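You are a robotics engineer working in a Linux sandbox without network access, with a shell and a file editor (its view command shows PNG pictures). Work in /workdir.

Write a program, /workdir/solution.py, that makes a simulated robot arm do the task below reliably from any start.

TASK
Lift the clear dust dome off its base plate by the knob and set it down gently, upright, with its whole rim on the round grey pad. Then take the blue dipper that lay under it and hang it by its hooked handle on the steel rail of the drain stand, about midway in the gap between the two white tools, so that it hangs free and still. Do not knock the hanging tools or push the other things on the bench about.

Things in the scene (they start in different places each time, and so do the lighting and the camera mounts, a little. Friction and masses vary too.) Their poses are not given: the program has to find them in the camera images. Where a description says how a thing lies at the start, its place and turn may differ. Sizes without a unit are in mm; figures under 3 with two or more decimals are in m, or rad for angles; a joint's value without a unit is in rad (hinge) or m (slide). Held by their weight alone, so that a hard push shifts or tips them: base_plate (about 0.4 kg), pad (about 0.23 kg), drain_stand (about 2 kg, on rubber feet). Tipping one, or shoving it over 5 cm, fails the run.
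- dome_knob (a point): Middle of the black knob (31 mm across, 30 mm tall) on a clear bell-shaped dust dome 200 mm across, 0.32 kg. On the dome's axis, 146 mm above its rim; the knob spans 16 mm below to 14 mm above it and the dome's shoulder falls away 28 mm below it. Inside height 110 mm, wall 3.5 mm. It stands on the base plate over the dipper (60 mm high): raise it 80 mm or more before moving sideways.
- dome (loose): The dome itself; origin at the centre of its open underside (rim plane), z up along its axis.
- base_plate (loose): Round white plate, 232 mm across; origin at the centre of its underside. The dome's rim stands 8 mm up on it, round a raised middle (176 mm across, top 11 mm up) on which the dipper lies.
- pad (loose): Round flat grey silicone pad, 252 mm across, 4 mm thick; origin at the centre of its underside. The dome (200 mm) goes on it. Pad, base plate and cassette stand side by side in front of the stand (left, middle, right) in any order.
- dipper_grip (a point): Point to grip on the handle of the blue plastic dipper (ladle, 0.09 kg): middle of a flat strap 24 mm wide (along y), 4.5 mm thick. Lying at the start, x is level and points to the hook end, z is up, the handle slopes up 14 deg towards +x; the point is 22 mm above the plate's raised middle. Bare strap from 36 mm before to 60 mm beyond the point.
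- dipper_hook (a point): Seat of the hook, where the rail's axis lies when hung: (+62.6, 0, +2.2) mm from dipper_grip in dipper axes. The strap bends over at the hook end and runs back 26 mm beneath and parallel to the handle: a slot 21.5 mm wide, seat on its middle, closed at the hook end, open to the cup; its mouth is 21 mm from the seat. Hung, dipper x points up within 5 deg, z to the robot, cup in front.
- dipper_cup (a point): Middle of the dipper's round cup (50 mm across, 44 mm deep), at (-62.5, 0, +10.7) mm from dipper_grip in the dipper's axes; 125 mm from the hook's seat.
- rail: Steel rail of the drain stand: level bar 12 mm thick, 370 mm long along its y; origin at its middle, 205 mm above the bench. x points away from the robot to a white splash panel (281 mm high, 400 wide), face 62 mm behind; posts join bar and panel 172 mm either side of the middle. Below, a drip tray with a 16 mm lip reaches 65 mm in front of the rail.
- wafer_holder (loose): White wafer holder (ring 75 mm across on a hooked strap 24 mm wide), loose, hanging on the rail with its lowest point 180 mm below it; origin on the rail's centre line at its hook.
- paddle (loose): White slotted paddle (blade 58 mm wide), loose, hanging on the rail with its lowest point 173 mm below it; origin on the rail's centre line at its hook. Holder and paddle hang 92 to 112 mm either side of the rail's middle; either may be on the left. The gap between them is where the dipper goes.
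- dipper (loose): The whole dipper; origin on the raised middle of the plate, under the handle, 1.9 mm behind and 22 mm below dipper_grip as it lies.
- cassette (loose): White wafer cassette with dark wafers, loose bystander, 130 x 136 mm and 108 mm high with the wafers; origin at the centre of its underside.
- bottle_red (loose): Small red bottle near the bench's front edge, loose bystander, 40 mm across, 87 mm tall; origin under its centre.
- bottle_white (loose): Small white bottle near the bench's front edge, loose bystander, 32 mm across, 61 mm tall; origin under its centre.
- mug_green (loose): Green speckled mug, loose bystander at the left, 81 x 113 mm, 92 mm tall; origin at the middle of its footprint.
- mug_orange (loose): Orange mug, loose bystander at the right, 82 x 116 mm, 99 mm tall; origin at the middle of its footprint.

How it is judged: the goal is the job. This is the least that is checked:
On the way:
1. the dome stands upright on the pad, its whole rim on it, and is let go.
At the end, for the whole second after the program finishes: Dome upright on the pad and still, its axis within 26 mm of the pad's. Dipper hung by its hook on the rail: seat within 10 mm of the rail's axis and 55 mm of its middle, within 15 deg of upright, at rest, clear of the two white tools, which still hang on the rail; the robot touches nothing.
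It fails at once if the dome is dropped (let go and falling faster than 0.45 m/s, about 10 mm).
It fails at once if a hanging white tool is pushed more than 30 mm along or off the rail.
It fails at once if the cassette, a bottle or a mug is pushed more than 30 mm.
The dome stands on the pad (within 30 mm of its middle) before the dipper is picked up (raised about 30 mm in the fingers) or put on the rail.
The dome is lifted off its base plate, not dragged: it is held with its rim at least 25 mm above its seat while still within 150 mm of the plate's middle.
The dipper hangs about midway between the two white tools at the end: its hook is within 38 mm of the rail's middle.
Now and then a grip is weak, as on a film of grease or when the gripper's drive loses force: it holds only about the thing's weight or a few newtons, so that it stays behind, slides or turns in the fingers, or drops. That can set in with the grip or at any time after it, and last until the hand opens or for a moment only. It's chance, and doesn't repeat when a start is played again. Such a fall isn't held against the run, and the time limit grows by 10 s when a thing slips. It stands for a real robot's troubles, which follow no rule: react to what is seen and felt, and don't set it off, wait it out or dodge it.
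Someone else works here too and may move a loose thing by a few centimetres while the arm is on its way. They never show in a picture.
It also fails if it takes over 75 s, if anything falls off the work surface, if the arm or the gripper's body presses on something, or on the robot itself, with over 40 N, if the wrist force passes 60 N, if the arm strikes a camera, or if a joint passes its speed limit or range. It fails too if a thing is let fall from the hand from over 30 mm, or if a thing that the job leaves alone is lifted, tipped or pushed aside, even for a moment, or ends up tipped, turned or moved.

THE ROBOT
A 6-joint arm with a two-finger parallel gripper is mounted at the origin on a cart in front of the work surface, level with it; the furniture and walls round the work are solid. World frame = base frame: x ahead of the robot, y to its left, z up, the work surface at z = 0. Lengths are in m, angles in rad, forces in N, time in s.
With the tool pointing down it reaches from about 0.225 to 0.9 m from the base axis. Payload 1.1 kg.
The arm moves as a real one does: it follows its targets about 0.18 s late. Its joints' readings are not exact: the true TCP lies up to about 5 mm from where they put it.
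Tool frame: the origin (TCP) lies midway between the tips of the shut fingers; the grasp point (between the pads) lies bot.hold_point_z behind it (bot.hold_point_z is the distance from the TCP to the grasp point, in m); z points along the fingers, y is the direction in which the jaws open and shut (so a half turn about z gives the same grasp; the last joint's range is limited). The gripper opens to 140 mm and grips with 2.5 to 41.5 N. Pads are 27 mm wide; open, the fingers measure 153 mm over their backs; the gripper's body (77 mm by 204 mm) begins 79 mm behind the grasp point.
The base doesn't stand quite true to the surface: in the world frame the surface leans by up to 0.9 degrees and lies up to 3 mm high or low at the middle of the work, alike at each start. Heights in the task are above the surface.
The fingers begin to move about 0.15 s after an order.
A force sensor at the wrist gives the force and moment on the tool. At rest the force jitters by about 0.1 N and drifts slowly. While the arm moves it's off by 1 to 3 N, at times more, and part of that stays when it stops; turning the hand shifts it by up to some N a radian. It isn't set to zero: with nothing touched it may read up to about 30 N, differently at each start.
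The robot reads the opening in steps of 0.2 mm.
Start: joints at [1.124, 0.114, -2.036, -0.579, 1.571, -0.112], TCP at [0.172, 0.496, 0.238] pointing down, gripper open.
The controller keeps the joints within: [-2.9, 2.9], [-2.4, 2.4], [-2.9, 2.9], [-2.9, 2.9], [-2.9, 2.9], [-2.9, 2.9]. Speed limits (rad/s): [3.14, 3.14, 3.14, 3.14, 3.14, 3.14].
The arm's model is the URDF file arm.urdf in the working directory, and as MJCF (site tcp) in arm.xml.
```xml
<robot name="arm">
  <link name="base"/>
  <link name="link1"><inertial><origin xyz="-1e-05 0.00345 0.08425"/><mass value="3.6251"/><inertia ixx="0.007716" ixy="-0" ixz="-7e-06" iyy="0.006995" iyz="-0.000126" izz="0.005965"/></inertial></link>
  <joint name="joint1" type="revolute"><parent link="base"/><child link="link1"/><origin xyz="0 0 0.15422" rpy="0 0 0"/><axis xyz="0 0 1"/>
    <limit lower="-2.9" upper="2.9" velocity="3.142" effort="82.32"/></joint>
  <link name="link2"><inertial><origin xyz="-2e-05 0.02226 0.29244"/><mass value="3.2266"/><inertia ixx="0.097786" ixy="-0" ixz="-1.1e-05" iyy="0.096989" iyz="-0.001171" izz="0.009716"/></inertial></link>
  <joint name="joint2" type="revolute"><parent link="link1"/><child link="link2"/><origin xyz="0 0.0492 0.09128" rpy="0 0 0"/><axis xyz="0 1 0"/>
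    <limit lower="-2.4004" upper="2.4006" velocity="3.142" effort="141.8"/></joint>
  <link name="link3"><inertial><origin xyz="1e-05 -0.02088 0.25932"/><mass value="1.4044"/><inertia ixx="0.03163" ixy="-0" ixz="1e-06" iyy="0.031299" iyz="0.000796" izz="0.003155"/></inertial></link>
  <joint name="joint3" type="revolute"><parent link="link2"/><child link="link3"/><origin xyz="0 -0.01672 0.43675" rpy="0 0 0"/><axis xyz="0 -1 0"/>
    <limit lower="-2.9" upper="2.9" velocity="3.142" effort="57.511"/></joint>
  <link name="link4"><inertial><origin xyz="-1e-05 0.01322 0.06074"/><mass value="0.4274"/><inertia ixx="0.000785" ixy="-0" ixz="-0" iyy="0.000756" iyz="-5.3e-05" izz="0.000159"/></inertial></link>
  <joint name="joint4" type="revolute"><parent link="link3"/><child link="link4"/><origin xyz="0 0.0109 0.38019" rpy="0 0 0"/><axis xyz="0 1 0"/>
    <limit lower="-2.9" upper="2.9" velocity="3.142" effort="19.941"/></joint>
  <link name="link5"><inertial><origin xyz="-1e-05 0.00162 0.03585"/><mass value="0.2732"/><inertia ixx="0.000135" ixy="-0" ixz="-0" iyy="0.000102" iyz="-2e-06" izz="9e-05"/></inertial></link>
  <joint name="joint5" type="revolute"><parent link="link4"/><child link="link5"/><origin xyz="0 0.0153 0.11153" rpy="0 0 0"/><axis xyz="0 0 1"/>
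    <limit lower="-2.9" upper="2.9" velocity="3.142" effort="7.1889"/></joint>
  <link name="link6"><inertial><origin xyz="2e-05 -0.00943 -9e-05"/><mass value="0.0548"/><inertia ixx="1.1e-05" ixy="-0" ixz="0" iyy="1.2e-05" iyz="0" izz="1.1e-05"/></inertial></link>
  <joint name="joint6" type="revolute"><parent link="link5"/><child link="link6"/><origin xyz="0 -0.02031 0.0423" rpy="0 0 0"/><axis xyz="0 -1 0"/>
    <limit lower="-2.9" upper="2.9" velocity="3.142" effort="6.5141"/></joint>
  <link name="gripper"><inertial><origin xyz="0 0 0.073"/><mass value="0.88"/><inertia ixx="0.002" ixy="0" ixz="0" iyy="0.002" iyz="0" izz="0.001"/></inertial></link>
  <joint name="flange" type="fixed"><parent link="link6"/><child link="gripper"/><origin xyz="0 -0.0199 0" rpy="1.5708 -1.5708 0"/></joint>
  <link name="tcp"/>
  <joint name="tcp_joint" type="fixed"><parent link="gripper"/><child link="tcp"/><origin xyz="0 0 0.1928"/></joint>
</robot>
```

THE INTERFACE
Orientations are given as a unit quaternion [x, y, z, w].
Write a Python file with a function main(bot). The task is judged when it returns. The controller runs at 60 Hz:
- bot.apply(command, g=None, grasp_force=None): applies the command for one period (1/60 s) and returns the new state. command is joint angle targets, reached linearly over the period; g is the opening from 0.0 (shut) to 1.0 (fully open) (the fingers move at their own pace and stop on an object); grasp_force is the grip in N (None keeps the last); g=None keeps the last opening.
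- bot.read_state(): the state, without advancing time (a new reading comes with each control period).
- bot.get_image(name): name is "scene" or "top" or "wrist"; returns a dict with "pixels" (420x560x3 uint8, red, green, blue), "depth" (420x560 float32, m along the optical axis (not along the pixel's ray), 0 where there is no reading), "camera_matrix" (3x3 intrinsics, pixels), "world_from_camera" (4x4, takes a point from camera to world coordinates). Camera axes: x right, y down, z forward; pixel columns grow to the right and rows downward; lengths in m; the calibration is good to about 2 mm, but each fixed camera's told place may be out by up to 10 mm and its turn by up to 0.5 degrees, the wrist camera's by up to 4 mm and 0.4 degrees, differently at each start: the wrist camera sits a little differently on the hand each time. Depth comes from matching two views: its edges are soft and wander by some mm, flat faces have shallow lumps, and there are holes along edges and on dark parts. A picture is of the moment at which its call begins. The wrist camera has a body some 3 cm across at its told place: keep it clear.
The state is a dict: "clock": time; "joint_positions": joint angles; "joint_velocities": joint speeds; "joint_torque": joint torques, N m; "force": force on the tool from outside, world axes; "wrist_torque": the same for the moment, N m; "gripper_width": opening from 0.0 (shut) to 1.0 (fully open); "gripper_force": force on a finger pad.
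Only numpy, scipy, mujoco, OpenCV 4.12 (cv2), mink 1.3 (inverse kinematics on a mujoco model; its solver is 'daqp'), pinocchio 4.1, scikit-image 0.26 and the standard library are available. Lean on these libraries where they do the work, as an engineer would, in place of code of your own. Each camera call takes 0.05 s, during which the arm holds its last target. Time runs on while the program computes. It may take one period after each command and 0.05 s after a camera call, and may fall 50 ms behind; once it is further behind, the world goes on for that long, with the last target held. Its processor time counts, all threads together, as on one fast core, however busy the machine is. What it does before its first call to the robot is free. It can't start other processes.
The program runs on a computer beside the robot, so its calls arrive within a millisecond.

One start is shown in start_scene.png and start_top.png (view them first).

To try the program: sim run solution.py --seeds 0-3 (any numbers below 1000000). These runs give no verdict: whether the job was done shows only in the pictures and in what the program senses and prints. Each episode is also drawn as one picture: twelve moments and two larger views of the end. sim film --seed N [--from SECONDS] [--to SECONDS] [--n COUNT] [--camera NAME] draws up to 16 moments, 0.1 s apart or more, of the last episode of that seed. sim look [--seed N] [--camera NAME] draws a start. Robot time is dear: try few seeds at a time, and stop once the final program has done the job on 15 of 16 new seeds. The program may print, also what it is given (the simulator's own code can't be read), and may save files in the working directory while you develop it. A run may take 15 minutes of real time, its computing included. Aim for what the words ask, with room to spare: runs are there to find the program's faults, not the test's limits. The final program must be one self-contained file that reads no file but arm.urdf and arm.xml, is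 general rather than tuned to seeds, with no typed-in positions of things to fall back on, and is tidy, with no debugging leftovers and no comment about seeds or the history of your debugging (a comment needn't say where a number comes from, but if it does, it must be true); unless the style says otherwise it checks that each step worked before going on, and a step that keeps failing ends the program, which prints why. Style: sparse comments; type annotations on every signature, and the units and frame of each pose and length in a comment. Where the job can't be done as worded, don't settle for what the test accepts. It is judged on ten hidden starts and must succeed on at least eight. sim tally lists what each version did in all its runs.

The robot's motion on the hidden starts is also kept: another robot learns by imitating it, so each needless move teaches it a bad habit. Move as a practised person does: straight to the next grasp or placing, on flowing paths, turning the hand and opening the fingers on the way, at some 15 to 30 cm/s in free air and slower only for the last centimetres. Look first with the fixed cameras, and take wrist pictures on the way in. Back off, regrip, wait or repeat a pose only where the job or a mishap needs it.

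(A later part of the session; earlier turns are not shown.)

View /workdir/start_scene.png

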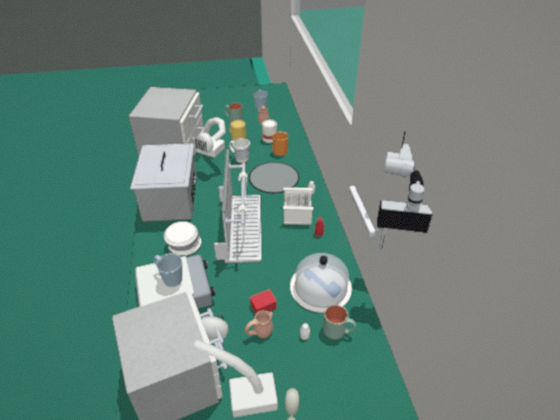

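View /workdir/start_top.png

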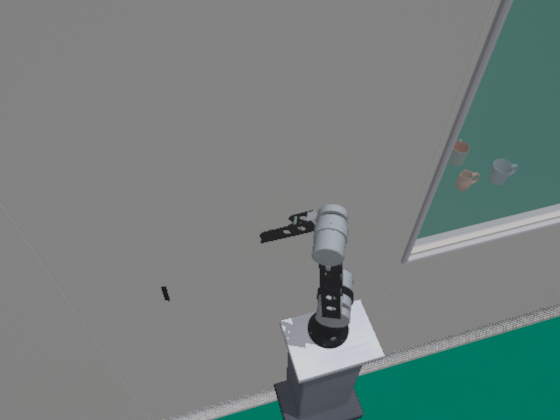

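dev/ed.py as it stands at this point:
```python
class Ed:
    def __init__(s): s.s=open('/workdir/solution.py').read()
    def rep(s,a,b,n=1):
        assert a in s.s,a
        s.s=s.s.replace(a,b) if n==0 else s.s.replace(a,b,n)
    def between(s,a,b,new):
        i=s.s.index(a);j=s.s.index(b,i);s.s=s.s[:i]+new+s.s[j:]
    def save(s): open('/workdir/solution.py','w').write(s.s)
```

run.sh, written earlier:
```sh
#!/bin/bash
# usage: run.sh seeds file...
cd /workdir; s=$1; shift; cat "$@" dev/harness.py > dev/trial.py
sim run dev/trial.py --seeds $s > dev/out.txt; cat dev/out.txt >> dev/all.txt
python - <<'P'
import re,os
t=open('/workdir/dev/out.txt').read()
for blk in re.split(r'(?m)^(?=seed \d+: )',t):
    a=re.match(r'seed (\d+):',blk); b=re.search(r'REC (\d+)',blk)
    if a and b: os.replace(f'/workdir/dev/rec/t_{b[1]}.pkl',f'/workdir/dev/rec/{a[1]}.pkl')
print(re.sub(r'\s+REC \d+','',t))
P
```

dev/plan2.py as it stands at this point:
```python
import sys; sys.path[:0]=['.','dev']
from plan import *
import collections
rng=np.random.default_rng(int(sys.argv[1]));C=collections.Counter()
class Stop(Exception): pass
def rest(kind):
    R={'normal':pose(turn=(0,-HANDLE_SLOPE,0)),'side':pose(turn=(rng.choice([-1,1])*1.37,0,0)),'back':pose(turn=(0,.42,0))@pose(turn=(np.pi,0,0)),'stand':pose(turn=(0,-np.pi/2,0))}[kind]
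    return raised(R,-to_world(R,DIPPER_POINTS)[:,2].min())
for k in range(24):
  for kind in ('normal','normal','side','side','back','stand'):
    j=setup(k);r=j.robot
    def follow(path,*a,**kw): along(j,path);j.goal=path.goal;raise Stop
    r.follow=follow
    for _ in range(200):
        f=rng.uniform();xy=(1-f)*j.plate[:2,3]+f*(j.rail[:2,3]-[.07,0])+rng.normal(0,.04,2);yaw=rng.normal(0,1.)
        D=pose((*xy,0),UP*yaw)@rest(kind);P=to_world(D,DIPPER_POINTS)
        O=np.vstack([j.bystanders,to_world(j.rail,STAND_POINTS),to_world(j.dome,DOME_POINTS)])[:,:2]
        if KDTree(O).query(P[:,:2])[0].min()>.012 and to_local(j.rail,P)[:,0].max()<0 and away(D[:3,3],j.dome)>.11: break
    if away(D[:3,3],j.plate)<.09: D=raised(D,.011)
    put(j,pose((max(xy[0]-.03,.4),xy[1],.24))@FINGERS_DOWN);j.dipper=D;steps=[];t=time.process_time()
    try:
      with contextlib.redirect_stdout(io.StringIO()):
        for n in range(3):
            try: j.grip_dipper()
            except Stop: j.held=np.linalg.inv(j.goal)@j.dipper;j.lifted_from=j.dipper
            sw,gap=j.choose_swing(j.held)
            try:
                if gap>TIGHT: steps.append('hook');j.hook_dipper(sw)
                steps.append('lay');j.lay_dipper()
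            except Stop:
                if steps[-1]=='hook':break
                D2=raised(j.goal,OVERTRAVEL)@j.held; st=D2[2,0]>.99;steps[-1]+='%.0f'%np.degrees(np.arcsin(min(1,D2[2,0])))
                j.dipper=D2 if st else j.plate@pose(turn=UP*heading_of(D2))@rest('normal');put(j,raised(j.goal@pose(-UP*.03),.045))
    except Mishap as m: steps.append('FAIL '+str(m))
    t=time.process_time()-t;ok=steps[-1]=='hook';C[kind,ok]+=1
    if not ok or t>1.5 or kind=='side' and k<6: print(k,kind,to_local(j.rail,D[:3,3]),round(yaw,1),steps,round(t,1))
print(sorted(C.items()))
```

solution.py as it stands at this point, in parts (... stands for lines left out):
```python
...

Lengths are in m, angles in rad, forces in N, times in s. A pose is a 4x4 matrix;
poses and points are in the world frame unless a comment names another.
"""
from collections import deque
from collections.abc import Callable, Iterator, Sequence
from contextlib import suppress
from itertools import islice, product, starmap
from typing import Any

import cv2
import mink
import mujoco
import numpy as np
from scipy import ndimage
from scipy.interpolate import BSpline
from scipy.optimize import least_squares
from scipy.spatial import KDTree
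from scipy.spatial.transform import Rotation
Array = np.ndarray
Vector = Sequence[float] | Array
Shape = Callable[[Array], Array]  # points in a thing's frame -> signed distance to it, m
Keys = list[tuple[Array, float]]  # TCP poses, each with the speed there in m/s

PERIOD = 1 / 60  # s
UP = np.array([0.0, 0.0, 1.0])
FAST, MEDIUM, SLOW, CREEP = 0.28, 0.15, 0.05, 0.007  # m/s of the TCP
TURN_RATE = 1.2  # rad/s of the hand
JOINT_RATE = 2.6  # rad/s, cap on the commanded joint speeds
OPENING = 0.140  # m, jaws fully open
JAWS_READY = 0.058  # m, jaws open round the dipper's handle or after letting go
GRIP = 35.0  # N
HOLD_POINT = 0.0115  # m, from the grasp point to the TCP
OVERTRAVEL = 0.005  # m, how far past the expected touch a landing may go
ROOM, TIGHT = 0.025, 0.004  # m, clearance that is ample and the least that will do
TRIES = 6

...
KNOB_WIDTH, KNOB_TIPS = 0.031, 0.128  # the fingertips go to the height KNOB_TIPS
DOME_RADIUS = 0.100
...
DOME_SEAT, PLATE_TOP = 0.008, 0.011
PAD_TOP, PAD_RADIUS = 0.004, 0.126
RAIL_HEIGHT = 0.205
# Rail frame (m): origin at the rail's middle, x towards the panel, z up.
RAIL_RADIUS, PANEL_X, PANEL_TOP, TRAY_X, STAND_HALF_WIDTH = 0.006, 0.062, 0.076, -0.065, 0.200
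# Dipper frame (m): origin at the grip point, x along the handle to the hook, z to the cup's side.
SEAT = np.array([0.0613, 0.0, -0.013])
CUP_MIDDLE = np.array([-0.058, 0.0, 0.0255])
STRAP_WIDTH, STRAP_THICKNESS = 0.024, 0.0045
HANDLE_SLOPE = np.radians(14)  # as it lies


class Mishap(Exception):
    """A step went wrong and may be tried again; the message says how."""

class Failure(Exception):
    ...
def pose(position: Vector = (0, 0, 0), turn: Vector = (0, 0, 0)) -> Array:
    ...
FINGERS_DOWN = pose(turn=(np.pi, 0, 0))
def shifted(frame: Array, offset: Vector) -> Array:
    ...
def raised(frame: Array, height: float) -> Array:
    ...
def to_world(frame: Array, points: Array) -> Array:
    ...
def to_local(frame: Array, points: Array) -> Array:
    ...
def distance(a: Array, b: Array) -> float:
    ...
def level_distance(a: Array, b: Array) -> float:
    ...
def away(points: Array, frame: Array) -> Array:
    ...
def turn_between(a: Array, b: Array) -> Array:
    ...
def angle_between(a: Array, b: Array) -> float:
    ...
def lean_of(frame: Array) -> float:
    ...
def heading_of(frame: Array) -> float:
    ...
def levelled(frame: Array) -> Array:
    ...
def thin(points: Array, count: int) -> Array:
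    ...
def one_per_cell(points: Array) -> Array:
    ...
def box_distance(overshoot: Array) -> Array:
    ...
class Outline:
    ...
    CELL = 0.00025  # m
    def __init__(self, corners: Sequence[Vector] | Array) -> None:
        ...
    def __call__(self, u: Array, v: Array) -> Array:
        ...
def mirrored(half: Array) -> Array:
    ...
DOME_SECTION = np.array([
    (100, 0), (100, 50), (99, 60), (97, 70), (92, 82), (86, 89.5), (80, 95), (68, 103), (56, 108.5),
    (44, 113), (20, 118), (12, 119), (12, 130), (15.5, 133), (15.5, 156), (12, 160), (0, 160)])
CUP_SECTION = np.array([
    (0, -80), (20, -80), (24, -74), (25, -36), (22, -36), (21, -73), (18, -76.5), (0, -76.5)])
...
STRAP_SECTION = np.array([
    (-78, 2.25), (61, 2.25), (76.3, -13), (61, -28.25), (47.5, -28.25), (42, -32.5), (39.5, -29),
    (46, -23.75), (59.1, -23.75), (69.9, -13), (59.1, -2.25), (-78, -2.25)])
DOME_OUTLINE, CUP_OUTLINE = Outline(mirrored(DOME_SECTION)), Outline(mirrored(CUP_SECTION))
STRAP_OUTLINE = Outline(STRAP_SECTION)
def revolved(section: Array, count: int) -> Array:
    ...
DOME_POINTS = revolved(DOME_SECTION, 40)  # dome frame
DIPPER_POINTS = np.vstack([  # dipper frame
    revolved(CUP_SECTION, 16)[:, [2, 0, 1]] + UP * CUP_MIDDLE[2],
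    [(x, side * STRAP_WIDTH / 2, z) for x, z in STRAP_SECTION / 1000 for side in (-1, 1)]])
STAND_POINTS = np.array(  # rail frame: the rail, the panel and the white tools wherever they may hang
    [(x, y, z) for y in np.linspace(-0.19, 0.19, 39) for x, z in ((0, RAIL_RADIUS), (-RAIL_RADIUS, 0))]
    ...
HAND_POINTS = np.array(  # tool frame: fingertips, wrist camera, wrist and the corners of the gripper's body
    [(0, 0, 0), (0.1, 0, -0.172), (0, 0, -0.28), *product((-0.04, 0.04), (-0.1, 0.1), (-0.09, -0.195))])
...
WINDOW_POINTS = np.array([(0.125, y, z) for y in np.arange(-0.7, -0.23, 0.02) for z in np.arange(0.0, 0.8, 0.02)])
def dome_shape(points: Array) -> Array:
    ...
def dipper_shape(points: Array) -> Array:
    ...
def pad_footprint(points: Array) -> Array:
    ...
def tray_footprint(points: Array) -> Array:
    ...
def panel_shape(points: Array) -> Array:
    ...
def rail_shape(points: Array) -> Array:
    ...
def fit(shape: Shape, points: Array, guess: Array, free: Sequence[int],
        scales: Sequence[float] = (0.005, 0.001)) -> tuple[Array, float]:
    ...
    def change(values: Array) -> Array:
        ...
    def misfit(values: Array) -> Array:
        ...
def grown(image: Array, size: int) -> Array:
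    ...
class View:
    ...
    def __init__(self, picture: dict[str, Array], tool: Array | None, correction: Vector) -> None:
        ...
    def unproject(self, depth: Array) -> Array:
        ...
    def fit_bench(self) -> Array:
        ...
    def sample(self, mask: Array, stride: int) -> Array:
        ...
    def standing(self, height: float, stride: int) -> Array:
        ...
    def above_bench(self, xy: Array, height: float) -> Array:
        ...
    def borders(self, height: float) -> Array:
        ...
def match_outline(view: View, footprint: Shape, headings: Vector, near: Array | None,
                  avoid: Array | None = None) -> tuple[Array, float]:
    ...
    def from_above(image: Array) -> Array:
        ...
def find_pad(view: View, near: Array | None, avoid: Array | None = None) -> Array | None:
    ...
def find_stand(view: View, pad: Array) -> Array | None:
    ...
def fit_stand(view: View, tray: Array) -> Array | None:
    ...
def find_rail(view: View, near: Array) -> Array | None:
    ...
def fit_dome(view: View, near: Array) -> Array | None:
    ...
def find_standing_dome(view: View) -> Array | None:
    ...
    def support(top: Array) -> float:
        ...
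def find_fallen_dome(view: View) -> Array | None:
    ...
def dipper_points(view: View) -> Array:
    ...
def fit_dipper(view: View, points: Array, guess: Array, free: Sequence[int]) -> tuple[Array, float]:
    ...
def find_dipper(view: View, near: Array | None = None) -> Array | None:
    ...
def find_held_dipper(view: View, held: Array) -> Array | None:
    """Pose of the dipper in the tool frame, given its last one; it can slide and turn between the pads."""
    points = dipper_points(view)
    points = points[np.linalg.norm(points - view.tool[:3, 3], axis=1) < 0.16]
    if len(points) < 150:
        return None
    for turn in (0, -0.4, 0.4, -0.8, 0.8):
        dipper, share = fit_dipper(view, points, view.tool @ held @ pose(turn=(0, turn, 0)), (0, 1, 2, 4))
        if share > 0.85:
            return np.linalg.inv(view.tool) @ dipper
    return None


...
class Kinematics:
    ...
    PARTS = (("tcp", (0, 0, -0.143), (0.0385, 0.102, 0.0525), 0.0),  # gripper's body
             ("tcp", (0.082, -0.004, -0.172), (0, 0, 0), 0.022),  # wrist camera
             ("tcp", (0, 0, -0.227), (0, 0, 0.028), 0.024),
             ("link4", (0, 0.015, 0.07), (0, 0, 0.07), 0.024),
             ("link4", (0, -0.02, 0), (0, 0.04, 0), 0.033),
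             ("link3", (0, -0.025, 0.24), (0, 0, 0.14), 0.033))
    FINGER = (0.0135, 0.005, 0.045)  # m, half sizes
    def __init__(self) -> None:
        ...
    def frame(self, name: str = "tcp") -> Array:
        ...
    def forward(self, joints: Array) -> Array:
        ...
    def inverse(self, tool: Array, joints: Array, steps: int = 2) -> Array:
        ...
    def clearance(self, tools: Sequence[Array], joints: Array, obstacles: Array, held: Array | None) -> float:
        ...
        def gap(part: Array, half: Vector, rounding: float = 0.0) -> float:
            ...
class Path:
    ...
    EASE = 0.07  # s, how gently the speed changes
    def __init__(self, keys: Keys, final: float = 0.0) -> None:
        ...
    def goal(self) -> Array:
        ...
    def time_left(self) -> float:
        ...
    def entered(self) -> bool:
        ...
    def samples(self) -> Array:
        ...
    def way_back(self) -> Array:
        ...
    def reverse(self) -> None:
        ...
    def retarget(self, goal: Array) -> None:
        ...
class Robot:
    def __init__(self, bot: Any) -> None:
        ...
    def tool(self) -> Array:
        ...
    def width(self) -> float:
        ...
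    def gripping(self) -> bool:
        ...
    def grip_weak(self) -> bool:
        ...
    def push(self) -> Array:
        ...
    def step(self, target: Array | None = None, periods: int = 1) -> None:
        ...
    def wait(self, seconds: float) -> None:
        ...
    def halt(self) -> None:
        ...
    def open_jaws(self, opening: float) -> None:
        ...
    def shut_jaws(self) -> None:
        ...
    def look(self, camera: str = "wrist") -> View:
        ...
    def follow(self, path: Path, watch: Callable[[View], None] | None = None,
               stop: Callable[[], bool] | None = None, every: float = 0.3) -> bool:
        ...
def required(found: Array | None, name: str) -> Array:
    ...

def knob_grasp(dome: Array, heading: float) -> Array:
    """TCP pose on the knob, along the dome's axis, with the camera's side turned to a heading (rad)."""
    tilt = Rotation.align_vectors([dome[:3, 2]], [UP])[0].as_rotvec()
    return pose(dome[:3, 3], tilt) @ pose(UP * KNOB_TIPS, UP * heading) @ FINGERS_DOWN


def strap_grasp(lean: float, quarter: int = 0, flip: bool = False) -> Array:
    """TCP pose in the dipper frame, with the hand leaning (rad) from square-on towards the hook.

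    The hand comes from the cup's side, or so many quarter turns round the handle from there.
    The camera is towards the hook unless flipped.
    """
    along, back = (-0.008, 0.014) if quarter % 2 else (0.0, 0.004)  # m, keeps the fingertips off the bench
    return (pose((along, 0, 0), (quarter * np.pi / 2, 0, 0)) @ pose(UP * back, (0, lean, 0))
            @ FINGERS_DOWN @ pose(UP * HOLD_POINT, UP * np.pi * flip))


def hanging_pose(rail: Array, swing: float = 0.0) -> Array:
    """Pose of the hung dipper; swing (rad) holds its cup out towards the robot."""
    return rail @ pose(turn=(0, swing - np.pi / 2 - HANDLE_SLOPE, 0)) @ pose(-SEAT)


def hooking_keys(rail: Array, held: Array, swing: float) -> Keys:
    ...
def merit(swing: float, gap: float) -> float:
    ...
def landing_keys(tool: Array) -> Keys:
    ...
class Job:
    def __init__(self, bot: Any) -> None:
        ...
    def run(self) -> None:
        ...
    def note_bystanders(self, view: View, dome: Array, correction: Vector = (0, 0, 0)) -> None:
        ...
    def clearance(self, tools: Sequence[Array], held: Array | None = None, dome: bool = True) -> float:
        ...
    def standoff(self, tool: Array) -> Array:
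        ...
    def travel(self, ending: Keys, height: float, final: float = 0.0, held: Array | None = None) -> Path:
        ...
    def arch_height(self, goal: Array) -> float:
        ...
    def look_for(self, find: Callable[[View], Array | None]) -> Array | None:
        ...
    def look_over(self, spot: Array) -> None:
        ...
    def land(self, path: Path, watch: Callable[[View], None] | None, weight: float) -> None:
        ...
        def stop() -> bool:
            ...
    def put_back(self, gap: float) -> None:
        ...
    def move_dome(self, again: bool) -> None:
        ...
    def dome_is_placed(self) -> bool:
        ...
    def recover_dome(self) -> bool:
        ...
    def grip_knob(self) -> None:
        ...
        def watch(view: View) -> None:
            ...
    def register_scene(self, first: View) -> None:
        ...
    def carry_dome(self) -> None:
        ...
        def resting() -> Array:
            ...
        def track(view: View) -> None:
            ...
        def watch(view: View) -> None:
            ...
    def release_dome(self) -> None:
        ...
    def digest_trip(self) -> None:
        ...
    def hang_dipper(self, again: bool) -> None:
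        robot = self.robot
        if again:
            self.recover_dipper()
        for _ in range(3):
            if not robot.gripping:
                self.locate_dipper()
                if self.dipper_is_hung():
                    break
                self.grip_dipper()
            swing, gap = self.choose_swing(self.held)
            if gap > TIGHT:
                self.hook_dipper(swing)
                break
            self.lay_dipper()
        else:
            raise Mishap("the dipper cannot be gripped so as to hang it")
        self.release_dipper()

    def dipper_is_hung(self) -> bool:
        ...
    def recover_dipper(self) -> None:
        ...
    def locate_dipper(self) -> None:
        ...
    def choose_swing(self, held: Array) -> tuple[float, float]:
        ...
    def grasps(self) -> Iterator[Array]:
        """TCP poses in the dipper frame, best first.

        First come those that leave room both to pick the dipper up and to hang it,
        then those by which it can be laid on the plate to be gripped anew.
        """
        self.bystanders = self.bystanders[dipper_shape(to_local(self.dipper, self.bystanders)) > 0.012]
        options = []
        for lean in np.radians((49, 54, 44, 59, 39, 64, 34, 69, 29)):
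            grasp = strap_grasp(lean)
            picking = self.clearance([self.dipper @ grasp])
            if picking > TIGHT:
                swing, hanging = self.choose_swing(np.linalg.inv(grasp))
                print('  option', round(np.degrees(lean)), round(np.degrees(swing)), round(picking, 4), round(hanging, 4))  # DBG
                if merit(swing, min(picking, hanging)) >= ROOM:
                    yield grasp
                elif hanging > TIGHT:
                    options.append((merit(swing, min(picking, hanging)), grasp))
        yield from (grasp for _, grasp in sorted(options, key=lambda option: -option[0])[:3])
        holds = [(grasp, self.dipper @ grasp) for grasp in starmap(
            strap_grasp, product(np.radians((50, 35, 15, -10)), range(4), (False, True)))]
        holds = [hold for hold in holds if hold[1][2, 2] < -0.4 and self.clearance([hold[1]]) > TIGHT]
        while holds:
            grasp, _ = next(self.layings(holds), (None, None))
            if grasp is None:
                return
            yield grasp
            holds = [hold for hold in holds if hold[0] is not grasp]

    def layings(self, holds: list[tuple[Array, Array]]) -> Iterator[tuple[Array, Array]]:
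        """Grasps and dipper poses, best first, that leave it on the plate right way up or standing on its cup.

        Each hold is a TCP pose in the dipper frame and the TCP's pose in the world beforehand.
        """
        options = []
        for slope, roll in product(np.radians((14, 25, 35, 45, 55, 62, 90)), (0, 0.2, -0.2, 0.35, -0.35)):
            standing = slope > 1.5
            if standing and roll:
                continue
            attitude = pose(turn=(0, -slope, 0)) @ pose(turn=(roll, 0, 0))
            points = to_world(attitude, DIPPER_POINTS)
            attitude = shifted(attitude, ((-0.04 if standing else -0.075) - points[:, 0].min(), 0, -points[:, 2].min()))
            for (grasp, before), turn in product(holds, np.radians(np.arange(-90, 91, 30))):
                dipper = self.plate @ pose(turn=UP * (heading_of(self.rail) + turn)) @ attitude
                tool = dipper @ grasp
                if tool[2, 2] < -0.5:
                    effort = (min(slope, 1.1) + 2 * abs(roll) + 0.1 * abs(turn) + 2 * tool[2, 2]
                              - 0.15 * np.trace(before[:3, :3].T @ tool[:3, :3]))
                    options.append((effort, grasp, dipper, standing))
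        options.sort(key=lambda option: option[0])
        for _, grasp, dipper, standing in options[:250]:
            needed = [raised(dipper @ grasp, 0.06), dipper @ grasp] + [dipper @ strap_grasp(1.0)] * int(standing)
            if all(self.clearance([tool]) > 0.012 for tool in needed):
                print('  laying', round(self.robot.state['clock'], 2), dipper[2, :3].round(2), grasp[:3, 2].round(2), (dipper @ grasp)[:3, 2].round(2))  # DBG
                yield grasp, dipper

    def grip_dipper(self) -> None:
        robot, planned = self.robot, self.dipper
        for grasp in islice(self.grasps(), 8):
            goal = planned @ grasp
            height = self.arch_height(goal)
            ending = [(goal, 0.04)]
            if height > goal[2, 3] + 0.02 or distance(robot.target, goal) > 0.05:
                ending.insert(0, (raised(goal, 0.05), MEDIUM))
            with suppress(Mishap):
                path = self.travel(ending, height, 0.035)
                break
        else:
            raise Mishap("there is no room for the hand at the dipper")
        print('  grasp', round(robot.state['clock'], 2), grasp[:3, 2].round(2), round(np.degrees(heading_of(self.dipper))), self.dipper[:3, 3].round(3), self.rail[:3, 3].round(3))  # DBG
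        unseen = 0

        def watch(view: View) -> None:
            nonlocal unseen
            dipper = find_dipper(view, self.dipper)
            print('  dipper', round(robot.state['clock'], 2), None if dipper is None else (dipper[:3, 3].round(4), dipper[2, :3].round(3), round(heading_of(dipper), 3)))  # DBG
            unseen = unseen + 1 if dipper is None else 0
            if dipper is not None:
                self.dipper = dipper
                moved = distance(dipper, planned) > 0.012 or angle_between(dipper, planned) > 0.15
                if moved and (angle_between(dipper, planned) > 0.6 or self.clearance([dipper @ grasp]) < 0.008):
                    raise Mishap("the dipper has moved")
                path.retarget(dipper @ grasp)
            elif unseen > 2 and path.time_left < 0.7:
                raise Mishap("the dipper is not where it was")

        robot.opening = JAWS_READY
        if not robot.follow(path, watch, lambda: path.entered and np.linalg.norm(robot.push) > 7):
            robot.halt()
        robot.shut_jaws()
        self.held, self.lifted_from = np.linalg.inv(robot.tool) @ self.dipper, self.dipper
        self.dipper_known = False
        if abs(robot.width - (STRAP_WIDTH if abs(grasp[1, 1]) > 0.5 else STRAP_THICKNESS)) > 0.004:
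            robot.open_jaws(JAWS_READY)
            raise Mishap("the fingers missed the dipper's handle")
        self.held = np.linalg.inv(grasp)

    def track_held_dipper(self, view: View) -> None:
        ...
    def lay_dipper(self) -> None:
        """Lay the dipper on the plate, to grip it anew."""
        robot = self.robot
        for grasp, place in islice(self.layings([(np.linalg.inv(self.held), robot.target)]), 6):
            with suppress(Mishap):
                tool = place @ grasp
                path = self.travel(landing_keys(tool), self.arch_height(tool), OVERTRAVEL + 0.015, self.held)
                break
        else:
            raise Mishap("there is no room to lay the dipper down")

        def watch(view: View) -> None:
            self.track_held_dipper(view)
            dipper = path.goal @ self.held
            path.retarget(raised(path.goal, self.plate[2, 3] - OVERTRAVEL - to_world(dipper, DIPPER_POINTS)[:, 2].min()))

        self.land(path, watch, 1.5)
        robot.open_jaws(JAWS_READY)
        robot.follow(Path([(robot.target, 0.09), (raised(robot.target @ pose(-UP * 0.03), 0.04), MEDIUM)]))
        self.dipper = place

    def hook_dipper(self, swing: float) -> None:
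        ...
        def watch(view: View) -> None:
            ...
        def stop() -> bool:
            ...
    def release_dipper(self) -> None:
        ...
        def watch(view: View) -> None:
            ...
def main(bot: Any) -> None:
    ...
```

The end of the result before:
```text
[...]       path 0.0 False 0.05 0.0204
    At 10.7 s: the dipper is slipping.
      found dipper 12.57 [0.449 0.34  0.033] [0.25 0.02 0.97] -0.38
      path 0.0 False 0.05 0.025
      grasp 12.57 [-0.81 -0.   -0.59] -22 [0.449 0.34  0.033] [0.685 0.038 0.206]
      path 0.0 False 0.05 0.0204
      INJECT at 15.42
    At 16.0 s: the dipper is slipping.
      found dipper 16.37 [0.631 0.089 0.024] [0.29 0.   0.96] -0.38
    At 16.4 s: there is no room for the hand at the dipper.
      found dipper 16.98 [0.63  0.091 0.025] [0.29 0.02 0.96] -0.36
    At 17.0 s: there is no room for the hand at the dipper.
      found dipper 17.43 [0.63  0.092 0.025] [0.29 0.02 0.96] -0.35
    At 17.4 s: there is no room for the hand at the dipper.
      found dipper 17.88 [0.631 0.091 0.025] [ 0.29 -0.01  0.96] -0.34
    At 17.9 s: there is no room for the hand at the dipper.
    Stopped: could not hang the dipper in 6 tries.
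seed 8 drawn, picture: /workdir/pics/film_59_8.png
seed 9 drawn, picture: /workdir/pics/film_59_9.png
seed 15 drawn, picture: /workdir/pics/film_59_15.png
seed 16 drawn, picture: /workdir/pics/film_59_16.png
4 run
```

```bash
cd /workdir; python - <<'E'
import sys; sys.path.insert(0,'dev')
from ed import Ed
e=Ed()
e.rep("JAWS_READY = 0.058  # m, jaws open round the dipper's handle or after letting go","JAWS_READY = 0.066  # m, jaws open round the dipper or after letting go")
e.rep("STRAP_WIDTH, STRAP_THICKNESS = 0.024, 0.0045","STRAP_WIDTH, STRAP_THICKNESS, CUP_WIDTH = 0.024, 0.0045, 0.050")
e.between("def strap_grasp(","def hanging_pose",'''def dipper_grasp(point: Vector, roll: float, lean: float, back: float, flip: bool = False) -> Array:
    """TCP pose in the dipper frame for gripping at a point (m) there.

    The hand comes from the cup's side turned by roll round the handle, and leans towards the
    hook (rad). It stops short by back (m), which keeps the fingertips off the bench. The
    camera is towards the hook unless flipped.
    """
    return (pose(point, (roll, 0, 0)) @ pose(UP * back, (0, lean, 0))
            @ FINGERS_DOWN @ pose(UP * HOLD_POINT, UP * np.pi * flip))


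def hanging_grasp(lean: float) -> Array:
    """The grasp across the handle's edges by which the dipper is hung."""
    return dipper_grasp((0, 0, 0), 0.0, lean, 0.004)


def fetching_grasps(dipper: Array) -> list[Array]:
    """Grasps from above for a dipper at any pose: across the handle's edges or faces, or round the cup."""
    grasps = []
    upright = np.arctan2(-dipper[2, 1], dipper[2, 2])  # the roll that comes from straight above
    for lean, flip in product(np.radians((50, 35, 15, -10, -30)), (False, True)):
        along = 0.02 if lean < -0.3 else -0.008
        grasps += [dipper_grasp((along, 0, 0), quarter * np.pi / 2, lean, 0.014 if quarter % 2 else 0.006, flip)
                   for quarter in range(4)]
        grasps += [dipper_grasp(CUP_MIDDLE, upright + tilt, lean, 0.008, flip) for tilt in (0, 0.35, -0.35)]
    _, middle, half, _ = Kinematics.PARTS[0]
    return [grasp for grasp in grasps if (dipper @ grasp)[2, 2] < -0.4
            and box_distance(np.abs(to_local(grasp, DIPPER_POINTS) - middle) - half).min() > TIGHT]


''')
e.rep("strap_grasp(lean)","hanging_grasp(lean)");e.rep("strap_grasp(1.0)","hanging_grasp(1.0)")
e.between("        holds = [(grasp, self.dipper @ grasp) for grasp in starmap(","    def grip_dipper(",'''        grasps = [grasp for grasp in fetching_grasps(self.dipper) if self.clearance([self.dipper @ grasp]) > 2 * TIGHT]
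        while grasps:
            best, _ = next(self.layings(grasps, self.dipper), (None, None))
            if best is None:
                return
            yield best
            grasps = [grasp for grasp in grasps if grasp is not best]

    def layings(self, grasps: list[Array], lay: Array) -> Iterator[tuple[Array, Array]]:
        """Grasps and dipper poses, best first, for putting it on the plate; lay is its pose as it was picked up.

        It should settle right way up or stand on its cup; failing that it is put down as it lay.
        """
        attitudes = [(pose(turn=(0, -slope, 0)) @ pose(turn=(roll, 0, 0)), slope + 2 * abs(roll))
                     for slope, roll in product(np.radians((14, 25, 35, 45, 55, 62)), (0, 0.3, -0.3))]
        attitudes.append((pose(turn=(0, -np.pi / 2, 0)), 1.1))
        if level_distance(lay, self.plate) > 0.05:
            attitudes.append((pose(turn=-UP * heading_of(lay)) @ shifted(lay, -lay[:3, 3]), 2.5))
        options = []
        for attitude, bother in attitudes:
            points = to_world(attitude, DIPPER_POINTS)
            attitude = shifted(attitude, (-(points[:, 0].min() + points[:, 0].max()) / 2, 0, -points[:, 2].min()))
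            steep = [grasp for grasp in grasps if attitude[2] @ grasp[:, 2] < -0.5]
            for turn in np.radians(np.arange(-90, 91, 30)):
                dipper = self.plate @ pose(turn=UP * (heading_of(self.rail) + turn)) @ attitude
                likeness = np.trace(lay[:3, :3].T @ dipper[:3, :3])
                options += [(bother + 0.1 * abs(turn) - 0.15 * likeness + 2 * dipper[2] @ grasp[:, 2], grasp, dipper)
                            for grasp in steep]
        options.sort(key=lambda option: option[0])
        for _, grasp, dipper in options[:300]:
            needed = [dipper @ grasp, raised(dipper @ grasp, 0.06)]
            if dipper[2, 0] > 0.99:
                needed.append(dipper @ hanging_grasp(1.0))
            if all(self.clearance([tool]) > 3 * TIGHT for tool in needed):
                print('  laying', round(self.robot.state['clock'], 2), dipper[2, :3].round(2), grasp[:3, 2].round(2), grasp[:3, 3].round(3), (dipper @ grasp)[:3, 2].round(2))  # DBG
                yield grasp, dipper

''')
e.rep("self.layings([(np.linalg.inv(self.held), robot.target)])","self.layings([np.linalg.inv(self.held)], self.lifted_from)")
e.rep("islice, product, starmap","islice, product")
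e.rep("        for _ in range(3):\n            if not robot.gripping:","        for _ in range(4):\n            if not robot.gripping:")
e.rep('''        self.held, self.lifted_from = np.linalg.inv(robot.tool) @ self.dipper, self.dipper
        self.dipper_known = False
        if abs(robot.width - (STRAP_WIDTH if abs(grasp[1, 1]) > 0.5 else STRAP_THICKNESS)) > 0.004:
            robot.open_jaws(JAWS_READY)
            raise Mishap("the fingers missed the dipper's handle")
        self.held = np.linalg.inv(grasp)
''','''        self.held, self.lifted_from, self.dipper_known = np.linalg.inv(grasp), self.dipper, False
        at_cup = grasp[0, 3] < -0.035
        width = CUP_WIDTH if at_cup else STRAP_WIDTH if abs(grasp[1, 1]) > 0.5 else STRAP_THICKNESS
        if not robot.gripping or abs(robot.width - width) > 0.005:
            robot.open_jaws(JAWS_READY)
            raise Mishap("the fingers missed the dipper")
''')
e.between("    for turn in (0, -0.4, 0.4, -0.8, 0.8):","        if share > 0.85:",'''    free = (0, 1, 2, 4) if abs(held[1, 1]) > 0.999 else range(6)
    for turn in (0, -0.4, 0.4, -0.8, 0.8):
        pivot = pose(-UP * HOLD_POINT, (0, turn, 0)) @ pose(UP * HOLD_POINT)
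        dipper, share = fit_dipper(view, points, view.tool @ pivot @ held, free)
''')
e.save()
s=open('dev/plan2.py').read()
s=s.replace("j.dipper=D2 if st else","j.dipper=D2 if st or abs(D2[2,1])>.6 or D2[2,2]<0 else").replace("range(3)","range(4)").replace(" or kind=='side' and k<6","")
open('dev/plan2.py','w').write(s)
E
export OMP_NUM_THREADS=1 OPENBLAS_NUM_THREADS=1; python dev/plan2.py 0
```

```text
0 side [-0.116  0.088 -0.187] -0.7 ['lay14', 'lay14', 'lay14', 'lay14'] 0.7
3 back [-0.246 -0.218 -0.168] 0.5 ['lay90', 'lay14', 'lay14', 'lay14'] 1.2
8 back [-0.167  0.156 -0.178] -0.4 ['lay-24', 'lay90', 'lay14', 'lay14'] 1.1
11 back [-0.161 -0.136 -0.164] 0.4 ['lay-24', 'lay90', 'FAIL there is no room for the hand at the dipper'] 1.8
13 back [-0.231 -0.458 -0.167] -0.4 ['lay-24', 'lay90', 'lay90', 'FAIL there is no room for the hand at the dipper'] 1.7
22 back [-0.125 -0.137 -0.175] -0.2 ['lay-24', 'lay90', 'lay25', 'lay14'] 0.9
[(('back', False), 5), (('back', True), 19), (('normal', True), 48), (('side', False), 1), (('side', True), 47), (('stand', True), 24)]
```

```bash
cd /workdir && wc -l solution.py && sed -n 1,420p solution.py
```

```bash
cd /workdir && sed -n 420,850p solution.py
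```

```bash
cd /workdir && sed -n 850,1300p solution.py; cat dev/run.sh dev/inj.py dev/harness.py; sim tally
```

```text
1429 solution.py
"""Move the dust dome to the pad, then hang the dipper on the drain stand's rail.

Lengths are in m, angles in rad, forces in N, times in s. A pose is a 4x4 matrix;
poses and points are in the world frame unless a comment names another.
"""
from collections import deque
from collections.abc import Callable, Iterator, Sequence
from contextlib import suppress
from itertools import islice, product
from typing import Any

import cv2
import mink
import mujoco
import numpy as np
from scipy import ndimage
from scipy.interpolate import BSpline
from scipy.optimize import least_squares
from scipy.spatial import KDTree
from scipy.spatial.transform import Rotation

Array = np.ndarray
Vector = Sequence[float] | Array
Shape = Callable[[Array], Array]  # points in a thing's frame -> signed distance to it, m
Keys = list[tuple[Array, float]]  # TCP poses, each with the speed there in m/s

PERIOD = 1 / 60  # s
UP = np.array([0.0, 0.0, 1.0])
FAST, MEDIUM, SLOW, CREEP = 0.28, 0.15, 0.05, 0.007  # m/s of the TCP
TURN_RATE = 1.2  # rad/s of the hand
JOINT_RATE = 2.6  # rad/s, cap on the commanded joint speeds
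OPENING = 0.140  # m, jaws fully open
JAWS_READY = 0.066  # m, jaws open round the dipper or after letting go
GRIP = 35.0  # N
HOLD_POINT = 0.0115  # m, from the grasp point to the TCP
OVERTRAVEL = 0.005  # m, how far past the expected touch a landing may go
ROOM, TIGHT = 0.025, 0.004  # m, clearance that is ample and the least that will do
TRIES = 6

# Dome frame (m): origin at the middle of the rim, z up the axis.
KNOB_WIDTH, KNOB_TIPS = 0.031, 0.128  # the fingertips go to the height KNOB_TIPS
DOME_RADIUS = 0.100
# Heights above the bench and radii, m.
DOME_SEAT, PLATE_TOP = 0.008, 0.011
PAD_TOP, PAD_RADIUS = 0.004, 0.126
RAIL_HEIGHT = 0.205
# Rail frame (m): origin at the rail's middle, x towards the panel, z up.
RAIL_RADIUS, PANEL_X, PANEL_TOP, TRAY_X, STAND_HALF_WIDTH = 0.006, 0.062, 0.076, -0.065, 0.200
# Dipper frame (m): origin at the grip point, x along the handle to the hook, z to the cup's side.
SEAT = np.array([0.0613, 0.0, -0.013])
CUP_MIDDLE = np.array([-0.058, 0.0, 0.0255])
STRAP_WIDTH, STRAP_THICKNESS, CUP_WIDTH = 0.024, 0.0045, 0.050
HANDLE_SLOPE = np.radians(14)  # as it lies


class Mishap(Exception):
    """A step went wrong and may be tried again; the message says how."""


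class Failure(Exception):
    """The job cannot go on; the message says why."""


# ---------------------------------------------------------------- geometry

def pose(position: Vector = (0, 0, 0), turn: Vector = (0, 0, 0)) -> Array:
    """Pose from a position (m) and a rotation vector (rad)."""
    result = np.eye(4)
    result[:3, :3] = cv2.Rodrigues(np.array(turn, float))[0]
    result[:3, 3] = position
    return result


FINGERS_DOWN = pose(turn=(np.pi, 0, 0))


def shifted(frame: Array, offset: Vector) -> Array:
    """The pose moved by an offset (m) given in the frame that the pose is expressed in."""
    return pose(offset) @ frame


def raised(frame: Array, height: float) -> Array:
    return shifted(frame, UP * height)


def to_world(frame: Array, points: Array) -> Array:
    return points @ frame[:3, :3].T + frame[:3, 3]


def to_local(frame: Array, points: Array) -> Array:
    return (points - frame[:3, 3]) @ frame[:3, :3]


def distance(a: Array, b: Array) -> float:
    return float(np.linalg.norm(a[:3, 3] - b[:3, 3]))


def level_distance(a: Array, b: Array) -> float:
    return float(np.linalg.norm(a[:2, 3] - b[:2, 3]))


def away(points: Array, frame: Array) -> Array:
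    """Level distance (m) of points from a pose's origin."""
    return np.linalg.norm(points[..., :2] - frame[:2, 3], axis=-1)


def turn_between(a: Array, b: Array) -> Array:
    """Rotation vector (rad) that turns pose a's axes onto pose b's."""
    return Rotation.from_matrix(b[:3, :3] @ a[:3, :3].T).as_rotvec()


def angle_between(a: Array, b: Array) -> float:
    return float(np.linalg.norm(turn_between(a, b)))


def lean_of(frame: Array) -> float:
    """Angle (rad) between a pose's z axis and the vertical."""
    return float(np.arccos(np.clip(frame[2, 2], -1, 1)))


def heading_of(frame: Array) -> float:
    return float(np.arctan2(frame[1, 0], frame[0, 0]))


def levelled(frame: Array) -> Array:
    """The pose turned about its origin by the least that makes its z axis vertical."""
    turn = Rotation.align_vectors([UP], [frame[:3, 2]])[0].as_rotvec()
    return pose(frame[:3, 3], turn) @ shifted(frame, -frame[:3, 3])


def thin(points: Array, count: int) -> Array:
    return points[::max(1, len(points) // count)]


def one_per_cell(points: Array) -> Array:
    """One of the points for each cubic centimetre that has any."""
    cells = (points / 0.01).round().astype(int) @ (1 << 20, 1 << 10, 1)
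    return points[np.unique(cells, return_index=True)[1]]


def box_distance(overshoot: Array) -> Array:
    """Signed distance (m) to a box, from how far each point lies past it along each axis."""
    return np.linalg.norm(np.maximum(overshoot, 0), axis=1) + np.minimum(overshoot.max(axis=1), 0)


class Outline:
    """Signed distance (m) to a plane polygon whose corners are given in mm."""

    CELL = 0.00025  # m

    def __init__(self, corners: Sequence[Vector] | Array) -> None:
        corners = np.asarray(corners, float) / 1000
        self.low = corners.min(0) - 240 * self.CELL
        cells = (corners - self.low) / self.CELL
        inside = np.zeros((cells.max(0) + 240).astype(int), np.uint8)
        cv2.fillPoly(inside, [cells[:, ::-1].round().astype(np.int32)], 1)
        signed = ndimage.distance_transform_edt(1 - inside) - ndimage.distance_transform_edt(inside)
        self.table = ndimage.gaussian_filter(signed, 1.5) * self.CELL

    def __call__(self, u: Array, v: Array) -> Array:
        cells = (np.stack([u, v]) - self.low[:, None]) / self.CELL
        return ndimage.map_coordinates(self.table, cells, order=1, mode="nearest")


def mirrored(half: Array) -> Array:
    return np.vstack([half, half[::-1] * (-1, 1)])


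# Half sections, (radius, place along the axis) in mm.
DOME_SECTION = np.array([
    (100, 0), (100, 50), (99, 60), (97, 70), (92, 82), (86, 89.5), (80, 95), (68, 103), (56, 108.5),
    (44, 113), (20, 118), (12, 119), (12, 130), (15.5, 133), (15.5, 156), (12, 160), (0, 160)])
CUP_SECTION = np.array([
    (0, -80), (20, -80), (24, -74), (25, -36), (22, -36), (21, -73), (18, -76.5), (0, -76.5)])
# The strap from the side, (x, z) of the dipper frame in mm.
STRAP_SECTION = np.array([
    (-78, 2.25), (61, 2.25), (76.3, -13), (61, -28.25), (47.5, -28.25), (42, -32.5), (39.5, -29),
    (46, -23.75), (59.1, -23.75), (69.9, -13), (59.1, -2.25), (-78, -2.25)])
DOME_OUTLINE, CUP_OUTLINE = Outline(mirrored(DOME_SECTION)), Outline(mirrored(CUP_SECTION))
STRAP_OUTLINE = Outline(STRAP_SECTION)


def revolved(section: Array, count: int) -> Array:
    """Points (m) on the surface made by turning a half section (mm) about z."""
    return np.array([(r * np.cos(a), r * np.sin(a), z) for r, z in section / 1000
                     for a in np.linspace(0, 2 * np.pi, count, endpoint=False)])


DOME_POINTS = revolved(DOME_SECTION, 40)  # dome frame
DIPPER_POINTS = np.vstack([  # dipper frame
    revolved(CUP_SECTION, 16)[:, [2, 0, 1]] + UP * CUP_MIDDLE[2],
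    [(x, side * STRAP_WIDTH / 2, z) for x, z in STRAP_SECTION / 1000 for side in (-1, 1)]])
STAND_POINTS = np.array(  # rail frame: the rail, the panel and the white tools wherever they may hang
    [(x, y, z) for y in np.linspace(-0.19, 0.19, 39) for x, z in ((0, RAIL_RADIUS), (-RAIL_RADIUS, 0))]
    + [(PANEL_X, y, z) for y in np.linspace(-0.2, 0.2, 21) for z in np.linspace(-0.2, PANEL_TOP, 15)]
    + [(-0.012, side * y, z) for side in (-1, 1) for y in np.linspace(0.08, 0.125, 4)
       for z in np.linspace(-0.18, 0.01, 13)])
HAND_POINTS = np.array(  # tool frame: fingertips, wrist camera, wrist and the corners of the gripper's body
    [(0, 0, 0), (0.1, 0, -0.172), (0, 0, -0.28), *product((-0.04, 0.04), (-0.1, 0.1), (-0.09, -0.195))])
# The arm reaches through the wall before the bench; to its right that wall has a solid window.
WINDOW_POINTS = np.array([(0.125, y, z) for y in np.arange(-0.7, -0.23, 0.02) for z in np.arange(0.0, 0.8, 0.02)])


def dome_shape(points: Array) -> Array:
    return DOME_OUTLINE(np.hypot(points[:, 0], points[:, 1]), points[:, 2])


def dipper_shape(points: Array) -> Array:
    x, y, z = points.T
    strap = box_distance(np.c_[STRAP_OUTLINE(x, z), np.abs(y) - STRAP_WIDTH / 2])
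    return np.minimum(strap, CUP_OUTLINE(np.hypot(y, z - CUP_MIDDLE[2]), x))


def pad_footprint(points: Array) -> Array:
    return np.hypot(points[:, 0], points[:, 1]) - PAD_RADIUS


def tray_footprint(points: Array) -> Array:
    return box_distance(np.abs(points[:, :2]) - (-TRAY_X, STAND_HALF_WIDTH))


def panel_shape(points: Array) -> Array:
    return PANEL_X - points[:, 0]


def rail_shape(points: Array) -> Array:
    return np.hypot(points[:, 0], points[:, 2]) - RAIL_RADIUS


def fit(shape: Shape, points: Array, guess: Array, free: Sequence[int],
        scales: Sequence[float] = (0.005, 0.001)) -> tuple[Array, float]:
    """Fit a shape's pose to points; also returns the share of the points that lie on it.

    free lists the freedoms in the shape's own frame, 0-2 shifts and 3-5 turns;
    scales (m) are the misfits beyond which a point counts little, coarse to fine.
    """
    local = to_local(guess, points)

    def change(values: Array) -> Array:
        twist = np.zeros(6)
        twist[list(free)] = values
        return pose(twist[:3], twist[3:] * 10)

    def misfit(values: Array) -> Array:
        # The small pull towards the guess holds the freedoms that the points leave open.
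        return np.r_[shape(to_local(change(values), local)), 0.1 * values]

    values = np.zeros(len(free))
    for scale in scales:
        values = least_squares(misfit, values, loss="soft_l1" if scale > 0.003 else "cauchy",
                               f_scale=scale, ftol=1e-3, max_nfev=12).x
    return guess @ change(values), float(np.mean(np.abs(misfit(values)) < 2.5 * scales[-1]))


# ---------------------------------------------------------------- perception

def grown(image: Array, size: int) -> Array:
    """Each pixel replaced by the largest in a square of a size (pixels) round it."""
    return cv2.dilate(image.astype(np.float32), np.ones((size, size), np.uint8))


class View:
    """One picture, with a world point and a height above the bench (m) for each pixel."""

    def __init__(self, picture: dict[str, Array], tool: Array | None, correction: Vector) -> None:
        """tool is the TCP's pose for a wrist picture; correction (m) shifts the camera's told place."""
        self.close = tool is not None
        self.tool = tool
        self.camera = shifted(picture["world_from_camera"], correction)
        self.noise = 0.001 if self.close else 0.003  # m
        self.matrix = picture["camera_matrix"].astype(np.float32)
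        self.depth = depth = picture["depth"] if self.close else cv2.medianBlur(picture["depth"], 3)
        self.points = self.unproject(depth)
        red, green, blue = cv2.split(picture["pixels"].astype(np.float32))
        total = red + green + blue + 30
        self.blue = (blue - np.maximum(green, red) > 0.14 * total) & (blue > 40)
        self.dark = total < 190
        self.greenness = (green - red) / total
        self.green = (self.greenness > 0.08) & ~self.blue
        # Depth smears across edges, leaving points in mid-air along the line of sight.
        filled = np.where(depth > 0, depth, grown(depth, 3))
        step = cv2.morphologyEx(filled, cv2.MORPH_GRADIENT, np.ones((3, 3), np.uint8))
        self.steep = step > (10 if self.close else 6) * filled / self.matrix[0, 0]
        self.valid = (depth > 0) & ~self.steep
        self.valid &= np.hypot(self.points[..., 0], self.points[..., 1]) < 0.95
        self.bench = self.fit_bench()
        self.height = cv2.transform(self.points, self.bench[None])
        self.low = (depth > 0) & (np.abs(self.height) < 0.022)

    def unproject(self, depth: Array) -> Array:
        rows, columns = (np.arange(size, dtype=np.float32) for size in depth.shape)
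        (fx, _, cx), (_, fy, cy) = self.matrix[:2]
        seen = cv2.merge([depth * (columns - cx) / fx, depth * (rows[:, None] - cy) / fy, depth])
        return cv2.transform(seen, self.camera[:3])

    def fit_bench(self) -> Array:
        """The bench as (a, b, 1, d), such that a point's height is a x + b y + z + d (m)."""
        points = self.sample(self.green & (np.abs(self.points[..., 2]) < 0.04), 5)
        if len(points) < 200:
            return np.array([0.0, 0.0, 1.0, 0.0])
        terms = np.c_[points[:, :2], np.ones(len(points))]
        plane = np.array([0, 0, np.median(points[:, 2])])
        for band in (0.02, 0.008, 0.004):
            near = np.abs(terms @ plane - points[:, 2]) < band
            plane = np.linalg.lstsq(terms[near], points[near, 2], rcond=None)[0]
        return np.array([-plane[0], -plane[1], 1.0, -plane[2]])

    def sample(self, mask: Array, stride: int) -> Array:
        """World points (m) of every stride-th masked pixel that has a sound depth."""
        every = np.s_[::stride, ::stride]
        return self.points[every][mask[every] & self.valid[every]].astype(float)

    def standing(self, height: float, stride: int) -> Array:
        """World points (m) over a height (m) above the bench, without the hand's and the dipper's."""
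        points = self.sample((self.height > height) & (grown(self.blue, 7) == 0), stride)
        if not self.close:
            return points
        x, _, z = to_local(self.tool, points).T
        return points[~((z < 0.006) & (np.abs(x) < np.where(z < -0.08, 0.05, 0.022)))]

    def above_bench(self, xy: Array, height: float) -> Array:
        return np.r_[xy, height - self.bench[:2] @ xy - self.bench[3]]

    def borders(self, height: float) -> Array:
        """World points (m) where flat things of a given height (m) meet the bare bench."""
        beside = grown(self.low & self.green, 3) > 0
        rays = self.points[self.low & ~self.green & beside] - self.camera[:3, 3]
        drop = height - self.bench @ self.camera[:, 3]
        return self.camera[:3, 3] + rays * (drop / (rays @ self.bench[:3]))[:, None]


def match_outline(view: View, footprint: Shape, headings: Vector, near: Array | None,
                  avoid: Array | None = None) -> tuple[Array, float]:
    """Pose (z = 0) at which a flat footprint best meets the bench's green, and the share of it that does.

    The search is round near, or else over the arm's reach but away from avoid. Faint edges
    count as much as strong ones, so that the pad is found even through the dome.
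    """
    middle, reach, cell = ((0.45, 0.0), 0.6, 0.006) if near is None else (near[:2, 3], 0.21, 0.002)  # m
    count = int(reach / cell)
    places = middle + (np.moveaxis(np.indices((2 * count + 1,) * 2), 0, -1) - count) * cell
    corner = view.above_bench(places[0, 0], PAD_TOP) - view.camera[:3, 3]
    steps = cell * np.array([(0, 1, -view.bench[1]), (1, 0, -view.bench[0])])
    mapping = view.matrix @ view.camera[:3, :3].T @ np.vstack([steps, corner]).T

    def from_above(image: Array) -> Array:
        return cv2.warpPerspective(image, mapping, places.shape[:2], flags=cv2.INTER_LINEAR | cv2.WARP_INVERSE_MAP)

    # Leave out the hand and the outlines of things that stand above the bench.
    raised_parts = grown(view.steep, 5) + (view.depth < 0.19) * (view.depth > 0) if view.close else ~view.low
    usable = grown(from_above((raised_parts == 0).astype(np.float32)) < 0.9, 3) == 0
    slopes = np.stack(np.gradient(from_above(cv2.GaussianBlur(view.greenness, (0, 0), 1.0))))
    slopes *= usable / np.maximum(grown(np.hypot(*slopes), 7), 0.003 if view.close else 0.02)
    allowed = away(places, near) < 0.07 if avoid is None else away(places, avoid) > 0.17
    half = min(count, int(0.225 / cell))
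    window = np.s_[count - half:count + half + 1]
    offsets = np.pad((places[window, window] - middle).reshape(-1, 2), ((0, 0), (0, 1)))
    found = []
    for heading in headings:
        outside = footprint(to_local(pose(turn=UP * heading), offsets)).reshape(2 * half + 1, -1)
        normals = np.stack(np.gradient(np.clip(outside / cell + 0.5, 0, 1)))
        scores = sum(cv2.filter2D(slope, -1, normal, borderType=cv2.BORDER_CONSTANT)
                     for slope, normal in zip(slopes, normals)) * allowed / np.hypot(*normals).sum()
        best = np.unravel_index(scores.argmax(), scores.shape)
        found.append((pose((*places[best], 0), UP * heading), float(scores[best])))
    return max(found, key=lambda item: item[1])


def find_pad(view: View, near: Array | None, avoid: Array | None = None) -> Array | None:
    """Pose of the middle of the pad's top."""
    pad, share = match_outline(view, pad_footprint, [0.0], near, avoid)
    if near is not None and level_distance(pad, near) < 0.003:
        pad = near
    return pose(view.above_bench(pad[:2, 3], PAD_TOP)) if share > 0.23 else None


def find_stand(view: View, pad: Array) -> Array | None:
    """Rough pose of the rail anywhere in the picture but on the pad."""
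    return fit_stand(view, match_outline(view, tray_footprint, np.radians(np.arange(-18, 19, 3)), None, pad)[0])


def fit_stand(view: View, tray: Array) -> Array | None:
    """Rough pose of the rail from the drip tray under it, which is within 2 cm of a given pose."""
    edge = view.borders(0.005)
    local = to_local(tray, edge)
    edge = edge[(np.abs(tray_footprint(local)) < 0.02) & (local[:, 0] < 0.03)]
    if len(edge) < (200 if view.close else 50):
        return None
    tray, share = fit(tray_footprint, thin(edge, 300), tray, (0, 1, 5), (0.004, 0.002))
    return pose(view.above_bench(tray[:2, 3], RAIL_HEIGHT), UP * heading_of(tray)) if share > 0.5 else None


def find_rail(view: View, near: Array) -> Array | None:
    """Pose of the rail's axis midway between the two white tools, from a wrist picture."""
    points = view.standing(0.05, 1)
    local = to_local(near, thin(points, 6000))
    panel = local[(np.abs(local[:, 0] - PANEL_X) < 0.055) & (np.abs(local[:, 1]) < 0.16)
                  & (local[:, 2] < PANEL_TOP - 0.015)]
    if len(panel) < 200:
        return None
    guess = near @ pose((np.median(panel[:, 0]) - PANEL_X, 0, 0))
    rail, share = fit(panel_shape, to_world(near, thin(panel, 300)), guess, (0, 5))
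    local = to_local(rail, points)
    local = local[(rail_shape(local) < 0.025) & (local[:, 0] < 0.015) & (np.abs(local[:, 1]) < 0.17)]
    if share < 0.5 or len(local) < 200:
        return None
    # The tools' hooks and straps stand out from the bar; each makes a peak along it.
    proud = local[rail_shape(local) > 0.004, 1]
    counts, edges = np.histogram(proud, 170, (-0.17, 0.17))
    counts = np.convolve(counts, np.hanning(19), "same")
    places = edges[1:] - 0.001
    right, left = counts[:65].argmax(), 105 + counts[105:].argmax()
    if min(counts[right], counts[left]) < 15 or not 0.17 < places[left] - places[right] < 0.24:
        return None
    middle = (places[left] + places[right]) / 2
    bar = local[(rail_shape(local) < 0.007) & (np.abs(local[:, 1] - middle) < 0.07)]
    if len(bar) < 80:
        return None
    rail, share = fit(rail_shape, to_world(rail, thin(bar, 300)), rail @ pose((0, middle, 0)), (0, 2), (0.001,))
    return rail if share > 0.6 else None
```

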